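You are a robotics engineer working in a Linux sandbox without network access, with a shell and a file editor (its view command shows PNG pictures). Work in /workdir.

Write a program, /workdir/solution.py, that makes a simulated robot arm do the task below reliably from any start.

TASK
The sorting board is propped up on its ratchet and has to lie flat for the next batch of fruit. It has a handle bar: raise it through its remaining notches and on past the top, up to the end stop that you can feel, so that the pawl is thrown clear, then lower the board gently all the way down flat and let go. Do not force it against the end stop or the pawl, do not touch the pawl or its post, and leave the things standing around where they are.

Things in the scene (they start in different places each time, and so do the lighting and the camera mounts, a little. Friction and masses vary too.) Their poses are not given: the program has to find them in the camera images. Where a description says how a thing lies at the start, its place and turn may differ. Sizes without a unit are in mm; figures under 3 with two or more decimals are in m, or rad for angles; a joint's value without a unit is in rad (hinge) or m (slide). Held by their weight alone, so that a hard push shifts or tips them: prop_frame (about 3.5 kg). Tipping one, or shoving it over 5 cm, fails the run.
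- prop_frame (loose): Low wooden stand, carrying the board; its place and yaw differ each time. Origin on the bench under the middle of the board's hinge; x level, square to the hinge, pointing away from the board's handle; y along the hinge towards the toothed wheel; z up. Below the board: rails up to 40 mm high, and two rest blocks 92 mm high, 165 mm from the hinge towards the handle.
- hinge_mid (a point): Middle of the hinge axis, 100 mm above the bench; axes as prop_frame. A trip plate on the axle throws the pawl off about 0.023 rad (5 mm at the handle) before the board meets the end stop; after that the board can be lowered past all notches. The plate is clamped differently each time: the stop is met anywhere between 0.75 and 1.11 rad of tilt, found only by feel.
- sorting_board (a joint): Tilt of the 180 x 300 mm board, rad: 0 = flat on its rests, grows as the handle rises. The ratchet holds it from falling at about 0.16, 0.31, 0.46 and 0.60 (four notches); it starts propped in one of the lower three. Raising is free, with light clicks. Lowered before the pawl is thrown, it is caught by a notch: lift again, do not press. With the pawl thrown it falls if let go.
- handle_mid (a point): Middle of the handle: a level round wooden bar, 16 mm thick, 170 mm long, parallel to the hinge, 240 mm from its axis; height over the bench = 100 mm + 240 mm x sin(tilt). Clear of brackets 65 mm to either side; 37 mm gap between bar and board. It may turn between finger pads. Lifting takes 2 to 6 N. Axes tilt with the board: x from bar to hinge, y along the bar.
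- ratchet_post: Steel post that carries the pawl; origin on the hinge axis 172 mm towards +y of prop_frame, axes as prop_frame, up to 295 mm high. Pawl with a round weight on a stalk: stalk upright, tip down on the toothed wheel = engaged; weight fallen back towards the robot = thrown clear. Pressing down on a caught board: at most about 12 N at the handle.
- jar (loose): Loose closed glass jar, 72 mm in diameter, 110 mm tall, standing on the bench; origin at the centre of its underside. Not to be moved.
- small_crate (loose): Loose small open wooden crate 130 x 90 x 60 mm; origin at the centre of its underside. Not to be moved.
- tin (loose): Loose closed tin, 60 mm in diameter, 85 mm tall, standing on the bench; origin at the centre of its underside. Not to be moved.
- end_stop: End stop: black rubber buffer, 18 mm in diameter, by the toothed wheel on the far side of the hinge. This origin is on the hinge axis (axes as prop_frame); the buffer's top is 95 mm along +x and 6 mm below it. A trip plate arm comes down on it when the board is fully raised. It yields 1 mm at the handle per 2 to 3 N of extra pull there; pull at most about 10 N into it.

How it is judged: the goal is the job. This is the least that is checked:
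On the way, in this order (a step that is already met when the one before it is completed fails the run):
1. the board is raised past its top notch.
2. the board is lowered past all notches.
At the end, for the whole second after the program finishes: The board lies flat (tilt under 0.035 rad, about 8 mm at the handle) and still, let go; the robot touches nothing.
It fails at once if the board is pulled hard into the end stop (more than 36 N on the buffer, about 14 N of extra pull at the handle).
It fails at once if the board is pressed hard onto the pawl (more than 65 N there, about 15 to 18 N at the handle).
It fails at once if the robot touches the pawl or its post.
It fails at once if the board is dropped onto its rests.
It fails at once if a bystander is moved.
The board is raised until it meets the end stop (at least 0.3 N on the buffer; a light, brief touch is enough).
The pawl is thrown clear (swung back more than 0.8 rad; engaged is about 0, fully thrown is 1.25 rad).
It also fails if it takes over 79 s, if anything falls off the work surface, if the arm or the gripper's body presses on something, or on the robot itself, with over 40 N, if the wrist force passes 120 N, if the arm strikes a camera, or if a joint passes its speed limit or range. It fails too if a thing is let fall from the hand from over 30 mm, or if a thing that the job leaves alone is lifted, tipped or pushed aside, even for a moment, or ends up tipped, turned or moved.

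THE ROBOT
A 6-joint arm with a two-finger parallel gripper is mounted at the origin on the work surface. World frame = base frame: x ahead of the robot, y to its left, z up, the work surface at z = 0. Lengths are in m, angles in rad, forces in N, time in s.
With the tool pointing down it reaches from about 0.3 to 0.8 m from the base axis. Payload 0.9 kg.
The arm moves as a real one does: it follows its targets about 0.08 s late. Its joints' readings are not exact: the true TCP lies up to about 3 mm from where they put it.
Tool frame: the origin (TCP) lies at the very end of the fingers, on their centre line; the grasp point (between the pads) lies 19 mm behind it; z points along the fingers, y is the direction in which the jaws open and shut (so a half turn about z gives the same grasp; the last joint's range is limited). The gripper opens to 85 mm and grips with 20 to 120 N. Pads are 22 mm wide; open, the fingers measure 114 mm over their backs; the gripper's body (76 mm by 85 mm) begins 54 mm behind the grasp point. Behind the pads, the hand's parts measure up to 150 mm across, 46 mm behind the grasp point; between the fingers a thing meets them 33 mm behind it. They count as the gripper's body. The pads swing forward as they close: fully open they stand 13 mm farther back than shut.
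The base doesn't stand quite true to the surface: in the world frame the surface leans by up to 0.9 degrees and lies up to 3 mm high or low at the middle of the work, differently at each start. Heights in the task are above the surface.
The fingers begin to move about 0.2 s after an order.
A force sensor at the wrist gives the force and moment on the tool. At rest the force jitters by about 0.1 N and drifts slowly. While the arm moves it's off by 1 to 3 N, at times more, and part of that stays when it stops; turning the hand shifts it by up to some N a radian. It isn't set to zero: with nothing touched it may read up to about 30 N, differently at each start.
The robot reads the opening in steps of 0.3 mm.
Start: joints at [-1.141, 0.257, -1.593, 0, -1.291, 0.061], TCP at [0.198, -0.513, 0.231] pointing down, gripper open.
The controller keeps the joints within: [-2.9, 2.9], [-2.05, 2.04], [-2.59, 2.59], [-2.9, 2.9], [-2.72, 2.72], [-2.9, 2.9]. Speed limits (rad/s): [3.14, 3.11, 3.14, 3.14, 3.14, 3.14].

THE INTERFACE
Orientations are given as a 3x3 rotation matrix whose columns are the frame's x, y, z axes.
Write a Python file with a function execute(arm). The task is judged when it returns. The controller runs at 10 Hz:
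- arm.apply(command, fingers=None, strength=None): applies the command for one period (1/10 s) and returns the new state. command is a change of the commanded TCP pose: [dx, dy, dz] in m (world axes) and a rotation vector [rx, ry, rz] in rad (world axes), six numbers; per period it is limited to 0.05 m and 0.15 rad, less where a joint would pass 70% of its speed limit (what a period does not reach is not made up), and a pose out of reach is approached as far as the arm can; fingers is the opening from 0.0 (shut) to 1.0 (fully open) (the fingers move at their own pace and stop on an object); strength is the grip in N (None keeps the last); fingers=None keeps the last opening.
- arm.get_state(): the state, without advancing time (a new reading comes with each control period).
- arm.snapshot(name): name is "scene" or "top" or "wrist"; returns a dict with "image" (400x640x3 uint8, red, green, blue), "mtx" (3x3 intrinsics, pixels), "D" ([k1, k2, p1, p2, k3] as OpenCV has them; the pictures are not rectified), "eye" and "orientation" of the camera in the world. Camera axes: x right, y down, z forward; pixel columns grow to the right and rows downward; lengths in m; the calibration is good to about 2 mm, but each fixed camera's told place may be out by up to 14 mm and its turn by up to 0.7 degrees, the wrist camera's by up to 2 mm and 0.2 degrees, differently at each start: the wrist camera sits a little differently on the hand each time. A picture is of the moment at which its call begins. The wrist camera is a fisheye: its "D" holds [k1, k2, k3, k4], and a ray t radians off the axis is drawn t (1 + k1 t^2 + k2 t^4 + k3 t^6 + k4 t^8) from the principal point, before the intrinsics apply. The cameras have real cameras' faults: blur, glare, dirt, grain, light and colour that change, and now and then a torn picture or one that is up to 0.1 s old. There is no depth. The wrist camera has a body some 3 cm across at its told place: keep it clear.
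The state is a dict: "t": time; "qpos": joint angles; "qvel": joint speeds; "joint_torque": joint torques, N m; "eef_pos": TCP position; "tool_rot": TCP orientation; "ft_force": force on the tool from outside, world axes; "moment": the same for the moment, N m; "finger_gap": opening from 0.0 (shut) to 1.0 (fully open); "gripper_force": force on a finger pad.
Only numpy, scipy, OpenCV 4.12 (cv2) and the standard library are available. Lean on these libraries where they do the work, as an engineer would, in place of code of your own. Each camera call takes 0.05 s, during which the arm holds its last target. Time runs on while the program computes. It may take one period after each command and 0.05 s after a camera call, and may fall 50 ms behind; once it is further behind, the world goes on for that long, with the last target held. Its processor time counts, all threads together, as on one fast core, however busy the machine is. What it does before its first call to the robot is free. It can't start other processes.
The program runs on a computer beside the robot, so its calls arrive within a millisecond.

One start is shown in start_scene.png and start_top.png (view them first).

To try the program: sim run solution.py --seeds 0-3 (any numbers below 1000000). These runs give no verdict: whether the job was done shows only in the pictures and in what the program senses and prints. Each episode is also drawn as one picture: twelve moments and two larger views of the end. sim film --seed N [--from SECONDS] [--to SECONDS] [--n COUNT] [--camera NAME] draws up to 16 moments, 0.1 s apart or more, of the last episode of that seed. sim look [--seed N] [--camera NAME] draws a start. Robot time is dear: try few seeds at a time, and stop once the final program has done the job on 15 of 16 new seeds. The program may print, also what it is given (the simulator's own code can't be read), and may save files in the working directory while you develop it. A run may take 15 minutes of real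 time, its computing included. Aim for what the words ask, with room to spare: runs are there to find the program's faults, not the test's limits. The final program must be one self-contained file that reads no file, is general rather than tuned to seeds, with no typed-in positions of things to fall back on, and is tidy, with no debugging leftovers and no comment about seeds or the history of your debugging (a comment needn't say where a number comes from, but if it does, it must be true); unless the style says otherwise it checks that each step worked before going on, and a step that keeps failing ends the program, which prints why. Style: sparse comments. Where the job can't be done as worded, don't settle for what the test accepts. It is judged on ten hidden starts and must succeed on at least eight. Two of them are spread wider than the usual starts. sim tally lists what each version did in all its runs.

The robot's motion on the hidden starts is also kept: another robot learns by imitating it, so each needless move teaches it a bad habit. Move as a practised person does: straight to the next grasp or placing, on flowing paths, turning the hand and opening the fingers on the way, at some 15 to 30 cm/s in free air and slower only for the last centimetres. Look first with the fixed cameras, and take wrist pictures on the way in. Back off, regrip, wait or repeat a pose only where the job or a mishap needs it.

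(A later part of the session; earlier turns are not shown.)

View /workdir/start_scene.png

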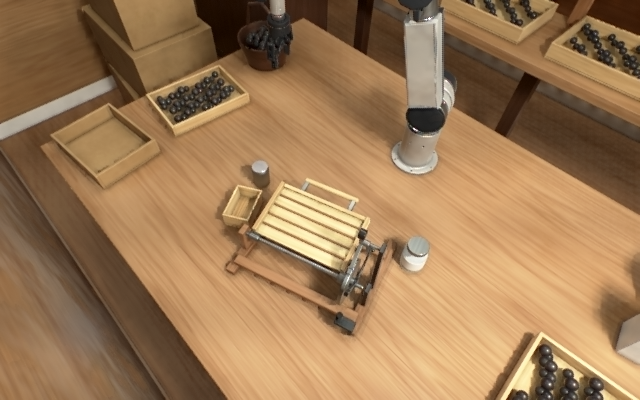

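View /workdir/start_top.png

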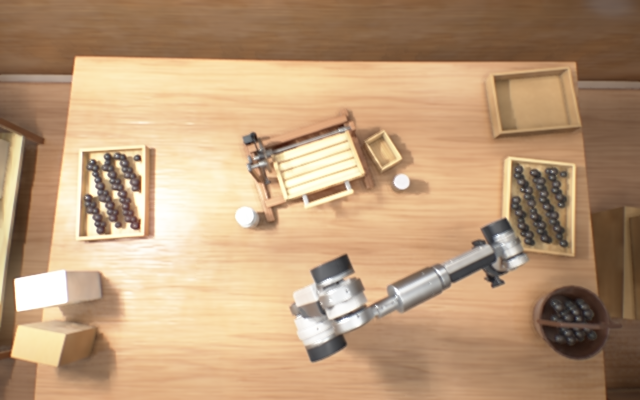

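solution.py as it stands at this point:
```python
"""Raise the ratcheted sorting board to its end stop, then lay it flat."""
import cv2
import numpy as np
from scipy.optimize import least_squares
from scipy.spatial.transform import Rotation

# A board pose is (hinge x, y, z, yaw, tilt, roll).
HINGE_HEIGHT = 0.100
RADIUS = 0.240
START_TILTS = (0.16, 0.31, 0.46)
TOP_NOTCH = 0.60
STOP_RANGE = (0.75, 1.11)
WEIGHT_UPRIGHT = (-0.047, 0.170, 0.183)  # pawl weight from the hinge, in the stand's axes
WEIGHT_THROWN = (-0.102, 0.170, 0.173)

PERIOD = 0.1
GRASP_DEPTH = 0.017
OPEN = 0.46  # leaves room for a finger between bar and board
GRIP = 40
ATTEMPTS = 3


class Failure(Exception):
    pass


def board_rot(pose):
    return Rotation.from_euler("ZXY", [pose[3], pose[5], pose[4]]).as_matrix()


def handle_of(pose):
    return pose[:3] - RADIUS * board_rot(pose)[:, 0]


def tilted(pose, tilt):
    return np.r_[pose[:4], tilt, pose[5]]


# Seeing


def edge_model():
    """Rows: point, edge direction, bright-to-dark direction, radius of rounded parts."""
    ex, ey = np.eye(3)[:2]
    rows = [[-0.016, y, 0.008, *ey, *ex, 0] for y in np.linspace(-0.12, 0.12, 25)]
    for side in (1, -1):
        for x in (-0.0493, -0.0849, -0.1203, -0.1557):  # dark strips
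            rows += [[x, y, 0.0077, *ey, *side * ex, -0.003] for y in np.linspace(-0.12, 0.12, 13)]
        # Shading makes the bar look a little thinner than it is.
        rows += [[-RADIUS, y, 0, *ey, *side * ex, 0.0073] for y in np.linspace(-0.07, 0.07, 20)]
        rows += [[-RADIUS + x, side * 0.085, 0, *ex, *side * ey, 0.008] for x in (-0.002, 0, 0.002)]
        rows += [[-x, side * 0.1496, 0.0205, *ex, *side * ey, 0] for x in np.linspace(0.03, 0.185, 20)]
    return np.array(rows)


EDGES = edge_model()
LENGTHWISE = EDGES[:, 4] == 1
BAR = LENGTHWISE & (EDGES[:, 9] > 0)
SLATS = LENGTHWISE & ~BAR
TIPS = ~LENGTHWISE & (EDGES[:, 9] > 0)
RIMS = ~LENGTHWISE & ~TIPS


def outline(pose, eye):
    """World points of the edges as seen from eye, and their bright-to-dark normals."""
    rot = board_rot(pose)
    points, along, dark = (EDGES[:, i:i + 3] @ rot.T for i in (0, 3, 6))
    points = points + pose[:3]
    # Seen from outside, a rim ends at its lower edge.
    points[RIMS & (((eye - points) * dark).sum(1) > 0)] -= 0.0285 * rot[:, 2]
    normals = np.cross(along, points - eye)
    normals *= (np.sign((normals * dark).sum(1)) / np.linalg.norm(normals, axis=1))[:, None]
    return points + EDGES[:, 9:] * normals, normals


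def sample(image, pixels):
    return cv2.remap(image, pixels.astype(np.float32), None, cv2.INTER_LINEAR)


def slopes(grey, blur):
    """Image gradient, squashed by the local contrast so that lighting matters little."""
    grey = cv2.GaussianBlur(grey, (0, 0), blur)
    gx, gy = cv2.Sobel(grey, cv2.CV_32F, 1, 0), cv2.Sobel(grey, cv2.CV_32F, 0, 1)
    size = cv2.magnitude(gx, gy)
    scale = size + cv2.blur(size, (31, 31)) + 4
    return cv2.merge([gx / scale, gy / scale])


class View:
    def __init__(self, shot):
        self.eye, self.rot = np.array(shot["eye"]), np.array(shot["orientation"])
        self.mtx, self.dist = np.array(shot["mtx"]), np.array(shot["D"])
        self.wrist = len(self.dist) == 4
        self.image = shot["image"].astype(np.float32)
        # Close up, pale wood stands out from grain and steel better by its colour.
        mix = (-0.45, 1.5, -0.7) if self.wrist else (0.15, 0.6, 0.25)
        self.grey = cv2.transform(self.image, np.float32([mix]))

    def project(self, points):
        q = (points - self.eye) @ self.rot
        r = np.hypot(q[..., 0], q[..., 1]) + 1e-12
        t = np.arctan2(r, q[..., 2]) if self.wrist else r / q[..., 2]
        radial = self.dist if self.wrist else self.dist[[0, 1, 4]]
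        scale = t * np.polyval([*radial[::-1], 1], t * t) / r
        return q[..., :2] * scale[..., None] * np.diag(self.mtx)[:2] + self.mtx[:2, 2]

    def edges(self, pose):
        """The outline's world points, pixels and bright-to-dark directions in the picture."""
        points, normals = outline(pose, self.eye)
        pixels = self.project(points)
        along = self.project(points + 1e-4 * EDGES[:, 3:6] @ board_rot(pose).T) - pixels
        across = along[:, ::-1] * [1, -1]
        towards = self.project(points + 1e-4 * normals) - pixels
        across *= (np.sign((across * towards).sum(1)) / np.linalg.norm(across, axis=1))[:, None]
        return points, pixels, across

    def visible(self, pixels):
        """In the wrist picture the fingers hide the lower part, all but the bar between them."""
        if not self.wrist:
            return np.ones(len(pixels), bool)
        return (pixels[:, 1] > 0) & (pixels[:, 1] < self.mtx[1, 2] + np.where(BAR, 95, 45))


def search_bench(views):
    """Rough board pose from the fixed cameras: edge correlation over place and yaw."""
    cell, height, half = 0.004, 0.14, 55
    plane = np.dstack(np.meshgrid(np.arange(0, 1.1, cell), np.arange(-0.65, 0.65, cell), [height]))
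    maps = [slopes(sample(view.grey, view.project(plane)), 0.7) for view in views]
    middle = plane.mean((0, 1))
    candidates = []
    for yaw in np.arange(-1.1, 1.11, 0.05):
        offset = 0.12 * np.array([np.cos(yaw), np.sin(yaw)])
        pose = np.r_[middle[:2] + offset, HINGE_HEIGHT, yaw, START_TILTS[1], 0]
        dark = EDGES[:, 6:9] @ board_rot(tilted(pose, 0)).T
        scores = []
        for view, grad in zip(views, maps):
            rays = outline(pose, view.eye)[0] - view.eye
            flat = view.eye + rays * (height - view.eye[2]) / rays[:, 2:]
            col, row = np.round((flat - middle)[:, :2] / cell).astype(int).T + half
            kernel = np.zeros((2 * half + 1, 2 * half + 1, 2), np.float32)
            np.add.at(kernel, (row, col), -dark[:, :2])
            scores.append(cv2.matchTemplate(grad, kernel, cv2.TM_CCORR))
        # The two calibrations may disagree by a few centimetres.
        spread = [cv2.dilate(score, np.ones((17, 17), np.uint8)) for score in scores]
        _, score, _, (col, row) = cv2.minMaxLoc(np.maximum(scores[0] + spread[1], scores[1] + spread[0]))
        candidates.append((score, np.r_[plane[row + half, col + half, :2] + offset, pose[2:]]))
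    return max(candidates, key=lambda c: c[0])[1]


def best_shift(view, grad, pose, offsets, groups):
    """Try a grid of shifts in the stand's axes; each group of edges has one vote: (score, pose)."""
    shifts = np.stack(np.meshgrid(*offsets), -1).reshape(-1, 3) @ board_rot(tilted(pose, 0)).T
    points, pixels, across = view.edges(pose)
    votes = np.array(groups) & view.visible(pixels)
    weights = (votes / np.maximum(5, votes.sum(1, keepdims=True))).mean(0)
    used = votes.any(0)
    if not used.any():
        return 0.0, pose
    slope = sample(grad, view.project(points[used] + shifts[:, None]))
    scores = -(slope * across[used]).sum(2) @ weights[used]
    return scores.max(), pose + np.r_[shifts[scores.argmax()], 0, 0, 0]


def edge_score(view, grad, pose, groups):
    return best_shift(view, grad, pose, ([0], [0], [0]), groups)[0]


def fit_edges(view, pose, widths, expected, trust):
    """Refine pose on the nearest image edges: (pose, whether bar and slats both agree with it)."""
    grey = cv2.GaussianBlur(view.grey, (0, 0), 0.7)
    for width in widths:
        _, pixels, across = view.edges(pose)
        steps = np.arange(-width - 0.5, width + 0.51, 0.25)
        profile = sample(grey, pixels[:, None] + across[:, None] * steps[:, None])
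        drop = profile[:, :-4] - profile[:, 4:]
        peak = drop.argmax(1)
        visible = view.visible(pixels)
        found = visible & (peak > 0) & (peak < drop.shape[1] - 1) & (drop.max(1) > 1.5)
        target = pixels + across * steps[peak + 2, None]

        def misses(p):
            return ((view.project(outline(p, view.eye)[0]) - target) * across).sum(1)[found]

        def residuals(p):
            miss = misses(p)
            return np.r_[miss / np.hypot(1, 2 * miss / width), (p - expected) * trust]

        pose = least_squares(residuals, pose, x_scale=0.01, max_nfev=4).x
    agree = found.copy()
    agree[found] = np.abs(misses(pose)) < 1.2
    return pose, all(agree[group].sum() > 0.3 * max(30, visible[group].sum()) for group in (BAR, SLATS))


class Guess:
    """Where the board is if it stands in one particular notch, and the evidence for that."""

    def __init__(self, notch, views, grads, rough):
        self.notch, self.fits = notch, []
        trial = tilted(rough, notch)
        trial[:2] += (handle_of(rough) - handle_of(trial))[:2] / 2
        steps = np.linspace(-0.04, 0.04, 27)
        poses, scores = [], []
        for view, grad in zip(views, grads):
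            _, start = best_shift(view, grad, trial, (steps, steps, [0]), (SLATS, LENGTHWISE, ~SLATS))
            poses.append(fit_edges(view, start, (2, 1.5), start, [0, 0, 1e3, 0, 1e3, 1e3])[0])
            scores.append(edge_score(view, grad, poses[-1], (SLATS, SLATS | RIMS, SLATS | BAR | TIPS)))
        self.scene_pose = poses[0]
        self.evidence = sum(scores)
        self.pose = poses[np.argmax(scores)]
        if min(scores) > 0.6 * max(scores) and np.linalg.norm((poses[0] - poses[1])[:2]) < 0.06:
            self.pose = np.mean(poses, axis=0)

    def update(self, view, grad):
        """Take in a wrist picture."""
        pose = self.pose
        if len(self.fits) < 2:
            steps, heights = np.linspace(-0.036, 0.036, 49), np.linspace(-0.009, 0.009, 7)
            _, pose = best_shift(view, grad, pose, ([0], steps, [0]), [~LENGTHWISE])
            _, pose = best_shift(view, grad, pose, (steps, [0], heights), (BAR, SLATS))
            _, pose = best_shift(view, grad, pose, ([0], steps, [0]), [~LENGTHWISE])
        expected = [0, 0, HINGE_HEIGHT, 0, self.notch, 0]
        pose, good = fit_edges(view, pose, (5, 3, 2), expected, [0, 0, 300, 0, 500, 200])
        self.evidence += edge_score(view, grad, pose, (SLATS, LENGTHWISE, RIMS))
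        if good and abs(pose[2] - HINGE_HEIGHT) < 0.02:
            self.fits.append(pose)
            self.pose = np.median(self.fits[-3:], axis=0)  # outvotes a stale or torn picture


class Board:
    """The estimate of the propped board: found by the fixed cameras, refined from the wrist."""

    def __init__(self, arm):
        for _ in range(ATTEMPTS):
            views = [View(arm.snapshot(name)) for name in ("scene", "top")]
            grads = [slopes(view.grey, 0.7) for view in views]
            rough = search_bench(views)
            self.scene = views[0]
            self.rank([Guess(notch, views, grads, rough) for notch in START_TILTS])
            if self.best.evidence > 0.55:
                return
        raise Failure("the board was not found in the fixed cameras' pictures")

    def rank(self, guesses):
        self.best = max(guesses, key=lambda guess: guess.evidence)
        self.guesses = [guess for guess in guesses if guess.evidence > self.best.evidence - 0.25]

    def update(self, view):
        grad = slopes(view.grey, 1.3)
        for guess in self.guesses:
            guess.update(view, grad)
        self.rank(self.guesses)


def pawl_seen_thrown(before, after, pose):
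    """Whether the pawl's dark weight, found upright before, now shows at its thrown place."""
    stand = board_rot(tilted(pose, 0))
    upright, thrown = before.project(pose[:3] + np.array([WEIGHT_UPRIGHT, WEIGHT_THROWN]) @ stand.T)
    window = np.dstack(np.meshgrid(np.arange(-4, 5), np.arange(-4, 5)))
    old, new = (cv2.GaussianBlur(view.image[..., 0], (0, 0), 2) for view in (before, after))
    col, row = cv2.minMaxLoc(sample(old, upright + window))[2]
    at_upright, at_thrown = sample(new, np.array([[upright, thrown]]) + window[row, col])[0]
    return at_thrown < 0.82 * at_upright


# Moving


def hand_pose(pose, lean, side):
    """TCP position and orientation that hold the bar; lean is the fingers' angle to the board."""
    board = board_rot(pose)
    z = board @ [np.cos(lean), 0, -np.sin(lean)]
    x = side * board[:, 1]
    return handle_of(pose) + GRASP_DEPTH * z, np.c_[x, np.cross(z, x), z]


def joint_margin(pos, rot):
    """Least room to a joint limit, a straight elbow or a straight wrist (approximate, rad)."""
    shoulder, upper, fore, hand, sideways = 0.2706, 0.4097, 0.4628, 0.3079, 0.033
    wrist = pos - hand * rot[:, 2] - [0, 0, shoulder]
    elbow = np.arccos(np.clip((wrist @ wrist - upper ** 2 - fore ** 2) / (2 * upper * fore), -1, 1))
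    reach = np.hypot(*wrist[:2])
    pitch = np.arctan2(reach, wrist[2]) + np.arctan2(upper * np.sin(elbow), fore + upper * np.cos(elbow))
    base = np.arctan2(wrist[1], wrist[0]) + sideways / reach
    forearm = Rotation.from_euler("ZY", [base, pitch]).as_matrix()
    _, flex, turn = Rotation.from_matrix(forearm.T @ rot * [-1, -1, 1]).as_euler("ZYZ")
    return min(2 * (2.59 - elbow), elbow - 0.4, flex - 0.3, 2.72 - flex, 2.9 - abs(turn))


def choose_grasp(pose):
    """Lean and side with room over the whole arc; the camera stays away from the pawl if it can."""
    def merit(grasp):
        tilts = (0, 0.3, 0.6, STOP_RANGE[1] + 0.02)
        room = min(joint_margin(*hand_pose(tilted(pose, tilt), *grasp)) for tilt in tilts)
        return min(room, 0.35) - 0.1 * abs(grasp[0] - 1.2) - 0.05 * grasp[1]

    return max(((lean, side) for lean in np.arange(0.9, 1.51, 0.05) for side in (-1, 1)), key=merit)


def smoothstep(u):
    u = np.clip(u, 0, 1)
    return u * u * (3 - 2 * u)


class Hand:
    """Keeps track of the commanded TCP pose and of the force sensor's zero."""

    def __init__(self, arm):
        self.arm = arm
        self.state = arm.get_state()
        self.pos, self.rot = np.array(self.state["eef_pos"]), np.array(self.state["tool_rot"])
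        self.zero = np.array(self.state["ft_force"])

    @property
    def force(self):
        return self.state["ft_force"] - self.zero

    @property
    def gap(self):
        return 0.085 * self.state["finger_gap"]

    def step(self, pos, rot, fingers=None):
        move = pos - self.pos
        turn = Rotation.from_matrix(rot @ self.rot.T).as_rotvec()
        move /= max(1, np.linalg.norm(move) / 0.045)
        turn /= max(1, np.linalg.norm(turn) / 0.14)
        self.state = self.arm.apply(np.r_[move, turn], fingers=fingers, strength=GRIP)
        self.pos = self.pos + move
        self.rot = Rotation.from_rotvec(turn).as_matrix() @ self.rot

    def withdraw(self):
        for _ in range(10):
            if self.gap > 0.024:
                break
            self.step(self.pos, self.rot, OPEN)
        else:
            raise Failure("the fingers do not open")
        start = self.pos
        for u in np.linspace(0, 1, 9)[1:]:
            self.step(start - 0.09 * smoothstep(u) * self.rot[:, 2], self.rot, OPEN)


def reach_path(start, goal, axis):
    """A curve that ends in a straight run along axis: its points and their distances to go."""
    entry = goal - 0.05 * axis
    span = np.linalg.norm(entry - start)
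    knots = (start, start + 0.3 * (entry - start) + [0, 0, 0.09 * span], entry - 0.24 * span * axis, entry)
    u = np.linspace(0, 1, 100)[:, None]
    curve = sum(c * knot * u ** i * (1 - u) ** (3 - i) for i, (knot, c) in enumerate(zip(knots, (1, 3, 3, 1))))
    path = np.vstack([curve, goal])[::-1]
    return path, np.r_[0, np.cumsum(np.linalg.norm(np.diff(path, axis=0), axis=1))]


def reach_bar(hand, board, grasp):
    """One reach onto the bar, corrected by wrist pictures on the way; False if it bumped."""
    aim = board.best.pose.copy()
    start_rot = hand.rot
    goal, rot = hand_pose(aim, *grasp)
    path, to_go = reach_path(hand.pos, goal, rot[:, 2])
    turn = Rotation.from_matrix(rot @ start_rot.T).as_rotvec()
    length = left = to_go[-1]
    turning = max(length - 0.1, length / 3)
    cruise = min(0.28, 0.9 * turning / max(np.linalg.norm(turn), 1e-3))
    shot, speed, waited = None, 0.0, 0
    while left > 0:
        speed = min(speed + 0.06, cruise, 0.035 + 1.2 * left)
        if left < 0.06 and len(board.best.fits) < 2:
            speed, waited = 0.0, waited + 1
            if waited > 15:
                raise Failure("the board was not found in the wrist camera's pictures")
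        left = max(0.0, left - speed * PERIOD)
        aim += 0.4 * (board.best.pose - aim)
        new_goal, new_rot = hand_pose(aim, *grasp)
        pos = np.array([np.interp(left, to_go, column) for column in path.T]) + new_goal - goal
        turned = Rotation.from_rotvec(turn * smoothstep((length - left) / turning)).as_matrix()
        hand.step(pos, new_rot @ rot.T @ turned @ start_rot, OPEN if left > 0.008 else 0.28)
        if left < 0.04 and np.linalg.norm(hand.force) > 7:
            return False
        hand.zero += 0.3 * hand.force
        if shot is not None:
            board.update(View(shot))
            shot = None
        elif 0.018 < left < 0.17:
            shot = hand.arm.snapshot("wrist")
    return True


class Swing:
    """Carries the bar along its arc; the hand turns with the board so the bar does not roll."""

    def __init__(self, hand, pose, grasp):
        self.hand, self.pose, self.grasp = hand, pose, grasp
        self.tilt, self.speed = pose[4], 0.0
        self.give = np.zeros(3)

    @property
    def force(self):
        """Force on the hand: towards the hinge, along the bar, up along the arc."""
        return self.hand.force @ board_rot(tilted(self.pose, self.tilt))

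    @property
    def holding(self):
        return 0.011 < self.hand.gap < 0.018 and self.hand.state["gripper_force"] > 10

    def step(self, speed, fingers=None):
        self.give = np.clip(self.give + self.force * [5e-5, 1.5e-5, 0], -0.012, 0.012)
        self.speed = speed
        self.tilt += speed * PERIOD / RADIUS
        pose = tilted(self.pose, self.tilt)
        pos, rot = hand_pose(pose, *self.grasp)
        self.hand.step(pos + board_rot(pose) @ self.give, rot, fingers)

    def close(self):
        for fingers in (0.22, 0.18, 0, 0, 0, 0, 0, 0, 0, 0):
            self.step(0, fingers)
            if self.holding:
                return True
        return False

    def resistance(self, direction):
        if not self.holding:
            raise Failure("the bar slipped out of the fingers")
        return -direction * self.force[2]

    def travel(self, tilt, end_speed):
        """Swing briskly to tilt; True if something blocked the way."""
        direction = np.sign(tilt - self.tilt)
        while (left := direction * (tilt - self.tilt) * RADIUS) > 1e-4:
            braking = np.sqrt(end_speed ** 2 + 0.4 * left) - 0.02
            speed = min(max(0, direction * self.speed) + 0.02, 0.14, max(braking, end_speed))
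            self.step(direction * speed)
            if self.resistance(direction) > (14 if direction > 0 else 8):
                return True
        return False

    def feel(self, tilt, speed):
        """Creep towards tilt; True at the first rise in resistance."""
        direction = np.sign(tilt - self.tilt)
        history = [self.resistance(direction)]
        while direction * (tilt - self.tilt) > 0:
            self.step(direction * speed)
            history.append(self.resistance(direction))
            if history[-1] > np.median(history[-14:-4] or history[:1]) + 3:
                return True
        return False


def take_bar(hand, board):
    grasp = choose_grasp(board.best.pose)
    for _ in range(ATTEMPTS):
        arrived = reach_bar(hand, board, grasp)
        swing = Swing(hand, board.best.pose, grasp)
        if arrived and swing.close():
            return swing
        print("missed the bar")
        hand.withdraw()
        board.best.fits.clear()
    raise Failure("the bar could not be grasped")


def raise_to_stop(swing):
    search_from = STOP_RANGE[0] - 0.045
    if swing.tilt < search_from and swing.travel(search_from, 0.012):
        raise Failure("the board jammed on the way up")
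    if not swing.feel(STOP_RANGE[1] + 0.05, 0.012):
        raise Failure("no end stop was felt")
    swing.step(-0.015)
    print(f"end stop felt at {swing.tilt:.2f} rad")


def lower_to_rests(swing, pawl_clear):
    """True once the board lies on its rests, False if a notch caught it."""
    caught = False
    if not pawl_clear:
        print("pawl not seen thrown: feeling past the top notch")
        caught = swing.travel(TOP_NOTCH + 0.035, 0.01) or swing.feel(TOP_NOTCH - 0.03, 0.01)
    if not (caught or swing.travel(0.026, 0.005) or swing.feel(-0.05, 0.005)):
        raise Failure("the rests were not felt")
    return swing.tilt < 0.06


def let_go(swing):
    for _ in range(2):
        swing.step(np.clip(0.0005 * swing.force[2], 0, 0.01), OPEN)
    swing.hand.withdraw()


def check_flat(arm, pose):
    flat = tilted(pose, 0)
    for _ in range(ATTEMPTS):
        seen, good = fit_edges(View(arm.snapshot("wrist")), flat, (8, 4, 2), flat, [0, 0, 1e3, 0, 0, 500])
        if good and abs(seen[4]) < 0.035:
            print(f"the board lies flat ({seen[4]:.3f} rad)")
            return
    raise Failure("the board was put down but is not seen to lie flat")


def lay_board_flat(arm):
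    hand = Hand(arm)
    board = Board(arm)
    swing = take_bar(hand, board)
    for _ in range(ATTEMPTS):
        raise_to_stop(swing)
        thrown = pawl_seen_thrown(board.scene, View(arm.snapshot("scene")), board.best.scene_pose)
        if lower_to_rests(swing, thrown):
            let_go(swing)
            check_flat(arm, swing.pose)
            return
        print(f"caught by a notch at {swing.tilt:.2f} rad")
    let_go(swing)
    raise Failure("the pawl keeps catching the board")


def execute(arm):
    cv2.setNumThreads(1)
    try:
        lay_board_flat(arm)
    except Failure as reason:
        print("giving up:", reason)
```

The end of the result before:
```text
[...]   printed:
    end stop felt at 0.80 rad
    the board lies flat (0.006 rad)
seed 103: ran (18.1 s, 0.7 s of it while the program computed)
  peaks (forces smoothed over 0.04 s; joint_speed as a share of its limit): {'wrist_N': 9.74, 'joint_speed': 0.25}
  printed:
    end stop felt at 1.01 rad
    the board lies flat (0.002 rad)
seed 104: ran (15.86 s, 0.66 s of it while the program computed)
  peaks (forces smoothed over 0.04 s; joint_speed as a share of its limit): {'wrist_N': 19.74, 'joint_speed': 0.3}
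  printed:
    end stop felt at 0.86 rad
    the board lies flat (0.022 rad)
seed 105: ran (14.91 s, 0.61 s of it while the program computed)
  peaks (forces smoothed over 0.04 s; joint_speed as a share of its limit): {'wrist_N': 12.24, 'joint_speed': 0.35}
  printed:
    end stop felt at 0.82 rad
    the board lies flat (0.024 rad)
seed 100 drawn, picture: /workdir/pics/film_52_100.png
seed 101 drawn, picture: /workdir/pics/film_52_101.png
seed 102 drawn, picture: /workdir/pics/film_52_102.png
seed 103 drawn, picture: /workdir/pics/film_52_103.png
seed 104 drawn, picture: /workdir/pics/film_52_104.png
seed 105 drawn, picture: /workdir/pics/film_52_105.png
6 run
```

```bash
cd /workdir; python3 mkdev.py solution.py; sim run dev.py --seeds 100 | grep -v drawn; python3 - <<'E'
import pickle
from solution import *
np.set_printoptions(precision=3,suppress=True,linewidth=160)
print(pickle.load(open('data/run_13.pkl','rb'))[2][-8:])
for i in range(4,14):
    log,pics,S,F=pickle.load(open(f'data/run_{i}.pkl','rb'))
    class A:
        def snapshot(s,n): return [p for p in pics if p['name']==n][0]
    b=Board(A());p=b.best.scene_pose;v=View([q for q in pics if q['name']=='scene'][-1]);f=tilted(p,0)
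    print(i,'wrist',F[-1,4].round(3),'scene',fit_edges(v,f,(3,2,1.5),f,[500,500,1e3,0,0,1e3])[0][4].round(3),'felt',S[:,2].min().round(3))
E
```

View /workdir/pics/film_52_104.png

```text
seed 100: ran (15.55 s, 0.7 s of it while the program computed)
  peaks (forces smoothed over 0.04 s; joint_speed as a share of its limit): {'wrist_N': 13.83, 'joint_speed': 0.31}
  printed:
    end stop felt at 0.85 rad
    the board lies flat (0.029 rad)
    saved 13 grasp [ 1.25 -1.  ] [ 0.685  0.115  0.094  0.149  0.461 -0.   ] fits [[0.31, 1.0], [0.46, 1.0], [0.46, 1.0], [0.46, 1.0], [0.46, 1.0], [0.46, 1.0], [0.46, 1.0], [0.03, 1.0]]
    stop extra 4.6 base -2.7 sd 0.26 | radial -9.3 7.9 axial 7.1 | land 11.3 at 0.003 | give [1.7 2.2] moved mm [-0.4  0.2 -1.3] yaw -0.006
    q [-1.14 -0.18 -2.26 -0.08 -1.92  0.06] [ 0.29  0.59 -1.16  0.04 -0.52  1.76]
1 run
[[12.55  -5.     0.014  1.837 -5.341 -2.202  0.331  1.609 14.548  1.418]
 [12.65  -5.     0.012  1.727 -4.937 -2.255  0.423  1.529 14.548  1.419]
 [12.75  -5.     0.01   1.482 -4.824 -2.215  0.509  1.455 14.548  1.446]
 [12.85  -5.     0.007  1.167 -5.198 -2.49   0.583  1.383 14.548  1.441]
 [12.95  -5.     0.005  0.88  -4.879 -2.262  0.641  1.305 14.548  1.455]
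 [13.05  -5.     0.003 -4.033 -4.552  6.936  0.685  1.232 14.548  1.581]
 [13.15   3.468  0.005 -6.577 -5.025 11.299  0.484  1.163 14.548  1.195]
 [13.25   5.65   0.007 -6.598 -5.02  11.203  0.155  1.088 14.548  0.625]]
4 wrist 0.024 scene 0.046 felt 0.0
5 wrist 0.013 scene 0.041 felt 0.005
6 wrist -0.007 scene -0.004 felt 0.002
7 wrist 0.01 scene 0.064 felt 0.005
8 wrist 0.014 scene 0.03 felt 0.005
9 wrist 0.003 scene 0.03 felt -0.001
10 wrist -0.002 scene 0.0 felt -0.002
11 wrist 0.004 scene -0.009 felt 0.003
12 wrist -0.014 scene -0.016 felt 0.001
13 wrist 0.029 scene 0.049 felt 0.003
```

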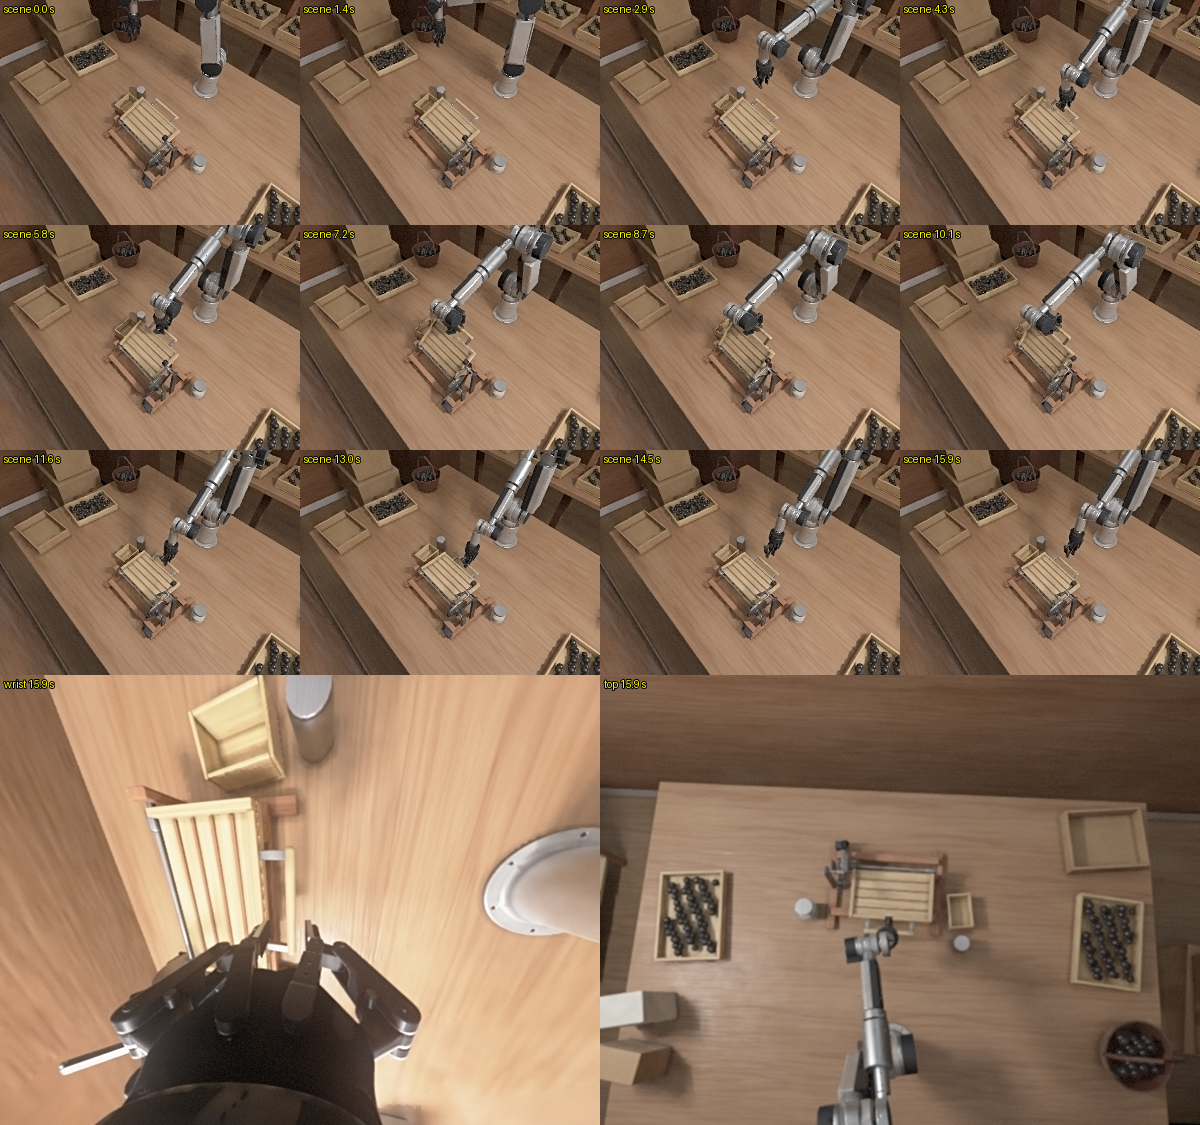

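```bash
cd /workdir; python3 - <<'E'
s=open('solution.py').read()
def rep(a,b):
    global s
    assert s.count(a)==1,a
    s=s.replace(a,b)
rep('''def check_flat(arm, pose):
''','''def check_flat(arm, pose):
    """The rests were felt; the picture confirms that the board stayed below the lowest notch."""
''')
rep("abs(seen[4]) < 0.035","abs(seen[4]) < START_TILTS[0] / 2")
rep('''print(f"the board lies flat ({seen[4]:.3f} rad)")''','''print("the board lies flat")''')
rep('''        raise Failure("the rests were not felt")
    return swing.tilt < 0.06''','''        raise Failure("the rests were not felt")
    print(f"support felt at {swing.tilt:.3f} rad")
    return swing.tilt < 0.06''')
rep('''print(f"caught by a notch at {swing.tilt:.2f} rad")''','''print("caught by a notch")''')
rep("0.004, 0.14, 55","0.004, 0.14, 60")
open('solution.py','w').write(s)
E
sed -n '396,$p' solution.py; sim run solution.py --seeds 200-207 | grep -v printed:
```

```text
    def force(self):
        """Force on the hand: towards the hinge, along the bar, up along the arc."""
        return self.hand.force @ board_rot(tilted(self.pose, self.tilt))

    @property
    def holding(self):
        return 0.011 < self.hand.gap < 0.018 and self.hand.state["gripper_force"] > 10

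    def step(self, speed, fingers=None):
        self.give = np.clip(self.give + self.force * [5e-5, 1.5e-5, 0], -0.012, 0.012)
        self.speed = speed
        self.tilt += speed * PERIOD / RADIUS
        pose = tilted(self.pose, self.tilt)
        pos, rot = hand_pose(pose, *self.grasp)
        self.hand.step(pos + board_rot(pose) @ self.give, rot, fingers)

    def close(self):
        for fingers in (0.22, 0.18, 0, 0, 0, 0, 0, 0, 0, 0):
            self.step(0, fingers)
            if self.holding:
                return True
        return False

    def resistance(self, direction):
        if not self.holding:
            raise Failure("the bar slipped out of the fingers")
        return -direction * self.force[2]

    def travel(self, tilt, end_speed):
        """Swing briskly to tilt; True if something blocked the way."""
        direction = np.sign(tilt - self.tilt)
        while (left := direction * (tilt - self.tilt) * RADIUS) > 1e-4:
            braking = np.sqrt(end_speed ** 2 + 0.4 * left) - 0.02
            speed = min(max(0, direction * self.speed) + 0.02, 0.14, max(braking, end_speed))
            self.step(direction * speed)
            if self.resistance(direction) > (14 if direction > 0 else 8):
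                return True
        return False

    def feel(self, tilt, speed):
        """Creep towards tilt; True at the first rise in resistance."""
        direction = np.sign(tilt - self.tilt)
        history = [self.resistance(direction)]
        while direction * (tilt - self.tilt) > 0:
            self.step(direction * speed)
            history.append(self.resistance(direction))
            if history[-1] > np.median(history[-14:-4] or history[:1]) + 3:
                return True
        return False


def take_bar(hand, board):
    grasp = choose_grasp(board.best.pose)
    for _ in range(ATTEMPTS):
        arrived = reach_bar(hand, board, grasp)
        swing = Swing(hand, board.best.pose, grasp)
        if arrived and swing.close():
            return swing
        print("missed the bar")
        hand.withdraw()
        board.best.fits.clear()
    raise Failure("the bar could not be grasped")


def raise_to_stop(swing):
    search_from = STOP_RANGE[0] - 0.045
    if swing.tilt < search_from and swing.travel(search_from, 0.012):
        raise Failure("the board jammed on the way up")
    if not swing.feel(STOP_RANGE[1] + 0.05, 0.012):
        raise Failure("no end stop was felt")
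    swing.step(-0.015)
    print(f"end stop felt at {swing.tilt:.2f} rad")


def lower_to_rests(swing, pawl_clear):
    """True once the board lies on its rests, False if a notch caught it."""
    caught = False
    if not pawl_clear:
        print("pawl not seen thrown: feeling past the top notch")
        caught = swing.travel(TOP_NOTCH + 0.035, 0.01) or swing.feel(TOP_NOTCH - 0.03, 0.01)
    if not (caught or swing.travel(0.026, 0.005) or swing.feel(-0.05, 0.005)):
        raise Failure("the rests were not felt")
    print(f"support felt at {swing.tilt:.3f} rad")
    return swing.tilt < 0.06


def let_go(swing):
    for _ in range(2):
        swing.step(np.clip(0.0005 * swing.force[2], 0, 0.01), OPEN)
    swing.hand.withdraw()


def check_flat(arm, pose):
    """The rests were felt; the picture confirms that the board stayed below the lowest notch."""
    flat = tilted(pose, 0)
    for _ in range(ATTEMPTS):
        seen, good = fit_edges(View(arm.snapshot("wrist")), flat, (8, 4, 2), flat, [0, 0, 1e3, 0, 0, 500])
        if good and abs(seen[4]) < START_TILTS[0] / 2:
            print("the board lies flat")
            return
    raise Failure("the board was put down but is not seen to lie flat")


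def lay_board_flat(arm):
    hand = Hand(arm)
    board = Board(arm)
    swing = take_bar(hand, board)
    for _ in range(ATTEMPTS):
        raise_to_stop(swing)
        thrown = pawl_seen_thrown(board.scene, View(arm.snapshot("scene")), board.best.scene_pose)
        if lower_to_rests(swing, thrown):
            let_go(swing)
            check_flat(arm, swing.pose)
            return
        print("caught by a notch")
    let_go(swing)
    raise Failure("the pawl keeps catching the board")


def execute(arm):
    cv2.setNumThreads(1)
    try:
        lay_board_flat(arm)
    except Failure as reason:
        print("giving up:", reason)
seed 200: ran (17.67 s, 0.68 s of it while the program computed)
  peaks (forces smoothed over 0.04 s; joint_speed as a share of its limit): {'wrist_N': 19.59, 'joint_speed': 0.3}
    end stop felt at 0.93 rad
    support felt at -0.000 rad
    the board lies flat
seed 201: ran (20.1 s, 0.7 s of it while the program computed)
  peaks (forces smoothed over 0.04 s; joint_speed as a share of its limit): {'wrist_N': 12.98, 'joint_speed': 0.3}
    end stop felt at 1.06 rad
    support felt at 0.002 rad
    the board lies flat
seed 202: ran (16.46 s, 0.66 s of it while the program computed)
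  peaks (forces smoothed over 0.04 s; joint_speed as a share of its limit): {'wrist_N': 13.39, 'joint_speed': 0.31}
    end stop felt at 0.90 rad
    support felt at 0.003 rad
    the board lies flat
seed 203: ran (19.76 s, 0.66 s of it while the program computed)
  peaks (forces smoothed over 0.04 s; joint_speed as a share of its limit): {'wrist_N': 11.31, 'joint_speed': 0.37}
    end stop felt at 0.90 rad
    pawl not seen thrown: feeling past the top notch
    support felt at 0.002 rad
    the board lies flat
seed 204: ran (21.13 s, 0.73 s of it while the program computed)
  peaks (forces smoothed over 0.04 s; joint_speed as a share of its limit): {'wrist_N': 12.91, 'joint_speed': 0.33}
    end stop felt at 1.08 rad
    support felt at 0.003 rad
    the board lies flat
seed 205: ran (17.52 s, 0.62 s of it while the program computed)
  peaks (forces smoothed over 0.04 s; joint_speed as a share of its limit): {'wrist_N': 10.64, 'joint_speed': 0.35}
    end stop felt at 0.96 rad
    support felt at 0.005 rad
    the board lies flat
seed 206: ran (14.7 s, 0.7 s of it while the program computed)
  peaks (forces smoothed over 0.04 s; joint_speed as a share of its limit): {'wrist_N': 19.97, 'joint_speed': 0.3}
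    end stop felt at 0.82 rad
    support felt at 0.000 rad
    the board lies flat
seed 207: ran (14.31 s, 0.71 s of it while the program computed)
  peaks (forces smoothed over 0.04 s; joint_speed as a share of its limit): {'wrist_N': 9.26, 'joint_speed': 0.36}
    end stop felt at 0.83 rad
    support felt at 0.005 rad
    the board lies flat
seed 200 drawn, picture: /workdir/pics/film_61_200.png
seed 201 drawn, picture: /workdir/pics/film_61_201.png
seed 202 drawn, picture: /workdir/pics/film_61_202.png
seed 203 drawn, picture: /workdir/pics/film_61_203.png
seed 204 drawn, picture: /workdir/pics/film_61_204.png
seed 205 drawn, picture: /workdir/pics/film_61_205.png
seed 206 drawn, picture: /workdir/pics/film_61_206.png
seed 207 drawn, picture: /workdir/pics/film_61_207.png
8 run
```

```bash
cd /workdir; sim run solution.py --seeds 208-215 | grep -v printed: ; sim tally | tail -20; python3 -c "
import cv2,glob,numpy as np
F=sorted(glob.glob('pics/film_*_2[01][0-9].png'),key=lambda f:f[-7:]);L=[]
for f in F:
    a=cv2.imread(f);L.append(np.hstack([a[50:210,70:240],a[500:660,970:1140]]))
print(len(F));cv2.imwrite('z1.png',cv2.resize(np.vstack([np.hstack(L[i:i+4]) for i in range(0,16,4)]),None,fx=1.45,fy=1.45,interpolation=cv2.INTER_CUBIC))"
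```

View /workdir/z1.png

View /workdir/pics/film_61_203.png

```text
seed 208: ran (14.94 s, 0.64 s of it while the program computed)
  peaks (forces smoothed over 0.04 s; joint_speed as a share of its limit): {'wrist_N': 10.77, 'joint_speed': 0.28}
    end stop felt at 0.83 rad
    support felt at 0.003 rad
    the board lies flat
seed 209: ran (18.0 s, 0.6 s of it while the program computed)
  peaks (forces smoothed over 0.04 s; joint_speed as a share of its limit): {'wrist_N': 12.06, 'joint_speed': 0.32}
    end stop felt at 0.84 rad
    pawl not seen thrown: feeling past the top notch
    support felt at 0.002 rad
    the board lies flat
seed 210: ran (18.22 s, 0.62 s of it while the program computed)
  peaks (forces smoothed over 0.04 s; joint_speed as a share of its limit): {'wrist_N': 11.55, 'joint_speed': 0.31}
    end stop felt at 0.96 rad
    support felt at 0.005 rad
    the board lies flat
seed 211: ran (14.02 s, 0.62 s of it while the program computed)
  peaks (forces smoothed over 0.04 s; joint_speed as a share of its limit): {'wrist_N': 11.05, 'joint_speed': 0.27}
    end stop felt at 0.79 rad
    support felt at 0.003 rad
    the board lies flat
seed 212: ran (13.69 s, 0.49 s of it while the program computed)
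  peaks (forces smoothed over 0.04 s; joint_speed as a share of its limit): {'wrist_N': 15.07, 'joint_speed': 0.3}
    end stop felt at 0.77 rad
    support felt at -0.002 rad
    the board lies flat
seed 213: ran (14.86 s, 0.61 s of it while the program computed)
  peaks (forces smoothed over 0.04 s; joint_speed as a share of its limit): {'wrist_N': 17.52, 'joint_speed': 0.28}
    end stop felt at 0.82 rad
    support felt at 0.000 rad
    the board lies flat
seed 214: ran (14.03 s, 0.63 s of it while the program computed)
  peaks (forces smoothed over 0.04 s; joint_speed as a share of its limit): {'wrist_N': 10.58, 'joint_speed': 0.27}
    end stop felt at 0.78 rad
    support felt at 0.001 rad
    the board lies flat
seed 215: ran (19.54 s, 0.54 s of it while the program computed)
  peaks (forces smoothed over 0.04 s; joint_speed as a share of its limit): {'wrist_N': 9.63, 'joint_speed': 0.28}
    end stop felt at 0.95 rad
    pawl not seen thrown: feeling past the top notch
    support felt at 0.006 rad
    the board lies flat
seed 208 drawn, picture: /workdir/pics/film_69_208.png
seed 209 drawn, picture: /workdir/pics/film_69_209.png
seed 210 drawn, picture: /workdir/pics/film_69_210.png
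seed 211 drawn, picture: /workdir/pics/film_69_211.png
seed 212 drawn, picture: /workdir/pics/film_69_212.png
seed 213 drawn, picture: /workdir/pics/film_69_213.png
seed 214 drawn, picture: /workdir/pics/film_69_214.png
seed 215 drawn, picture: /workdir/pics/film_69_215.png
8 run
version 1, cap.py: 32 runs, on seeds 0-31; peak wrist force 0 N, highest fall 0 mm, largest shift of a thing to be left alone 0 mm
version 2, ex1.py: 1 runs, on seeds 2; peak wrist force 1 N, highest fall 0 mm, largest shift of a thing to be left alone 0 mm
version 3, dev.py: 1 runs, on seeds 2; peak wrist force 23 N, highest fall 0 mm, largest shift of a thing to be left alone 0 mm
version 4, dev.py: 1 runs, on seeds 2; peak wrist force 46 N, highest fall 0 mm, largest shift of a thing to be left alone 0 mm
version 5, dev.py: 4 runs, on seeds 6-9; peak wrist force 24 N, highest fall 0 mm, largest shift of a thing to be left alone 0 mm
version 6, dev.py: 4 runs, on seeds 4,8-9,31; peak wrist force 13 N, highest fall 0 mm, largest shift of a thing to be left alone 0 mm
version 7, dev.py: 1 runs, on seeds 30; peak wrist force 14 N, highest fall 0 mm, largest shift of a thing to be left alone 0 mm
version 8, dev.py: 1 runs, on seeds 16; peak wrist force 17 N, highest fall 0 mm, largest shift of a thing to be left alone 0 mm
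version 9, dev.py: 1 runs, on seeds 18; peak wrist force 23 N, highest fall 0 mm, largest shift of a thing to be left alone 0 mm
version 10, solution.py: 6 runs, on seeds 100-105; peak wrist force 20 N, highest fall 0 mm, largest shift of a thing to be left alone 0 mm
version 11, dev.py: 1 runs, on seeds 100; peak wrist force 14 N, highest fall 0 mm, largest shift of a thing to be left alone 0 mm
version 12, solution.py as it stands: 16 runs, on seeds 200-215; peak wrist force 20 N, highest fall 0 mm, largest shift of a thing to be left alone 0 mm
16
```

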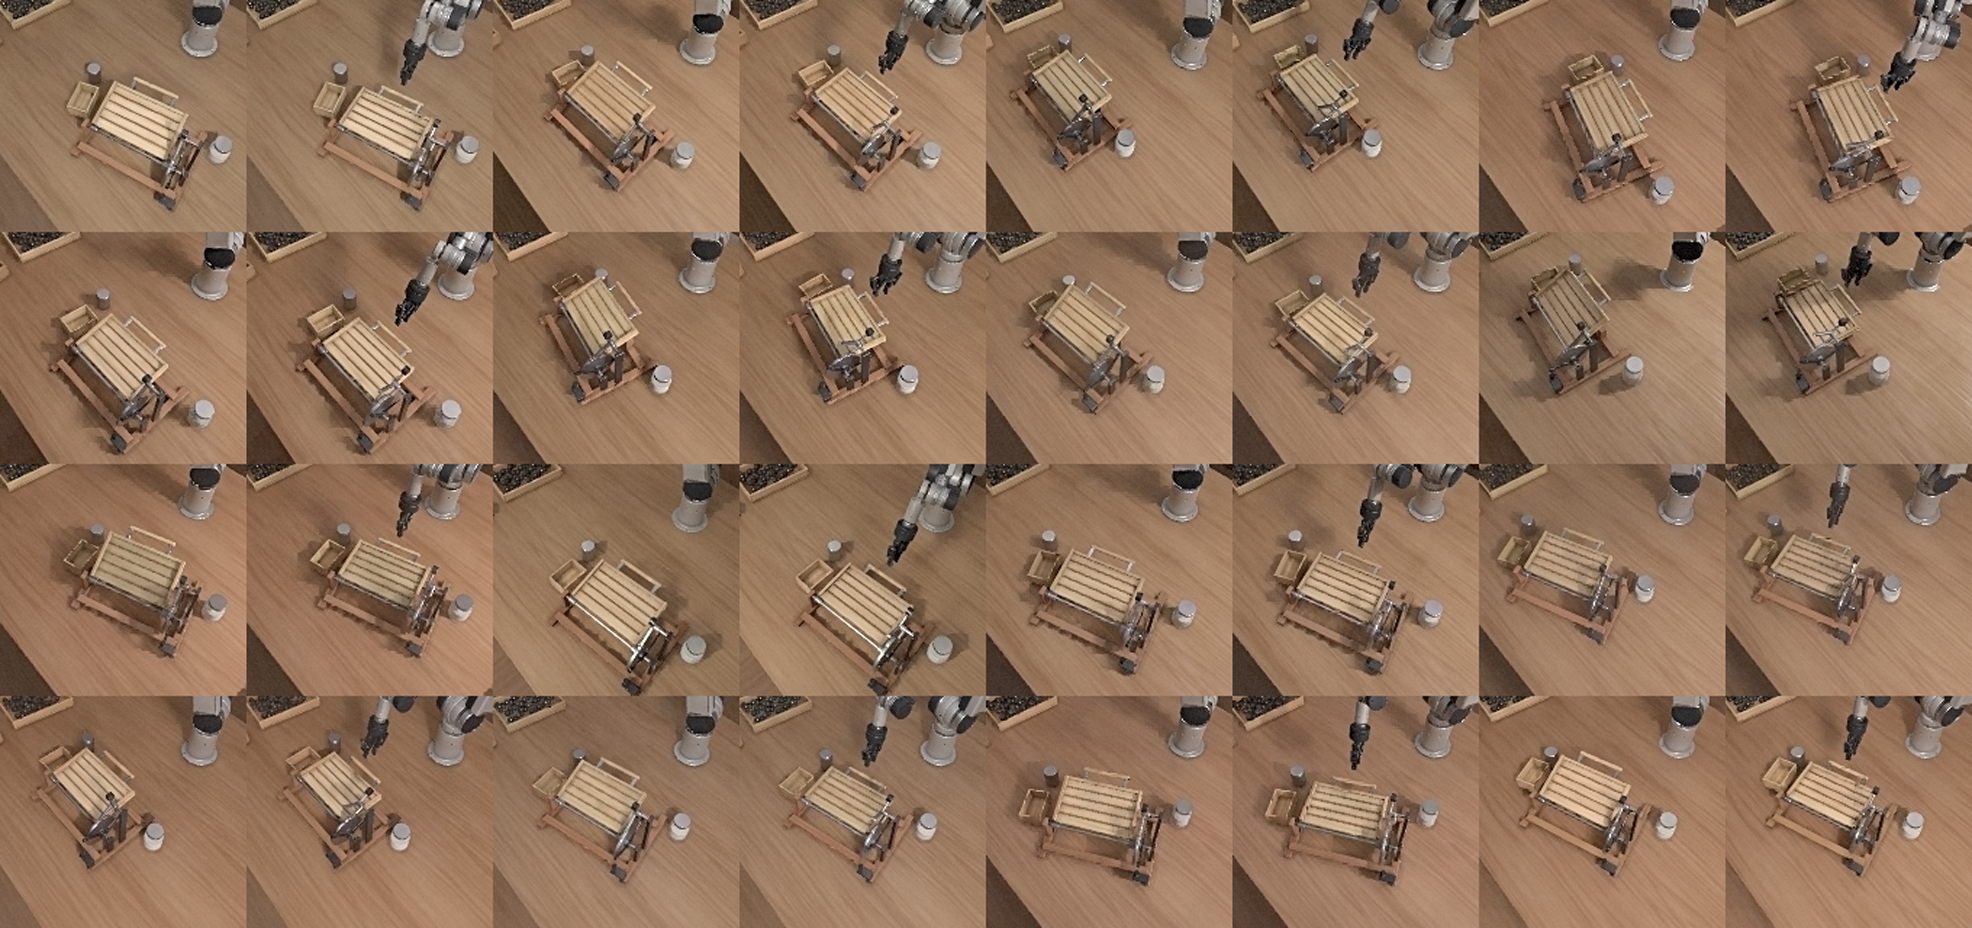

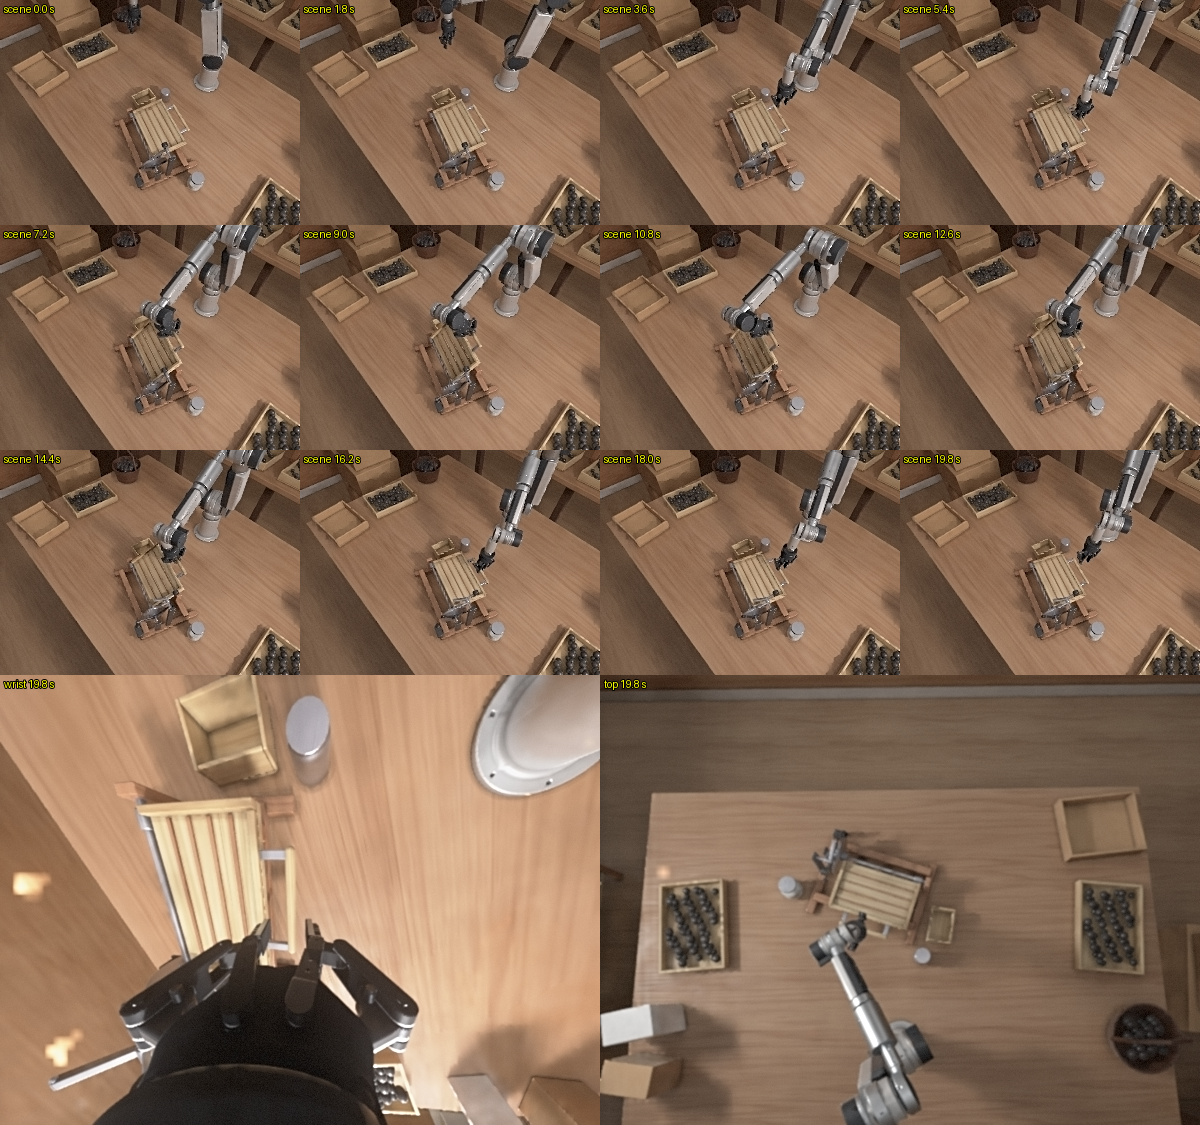

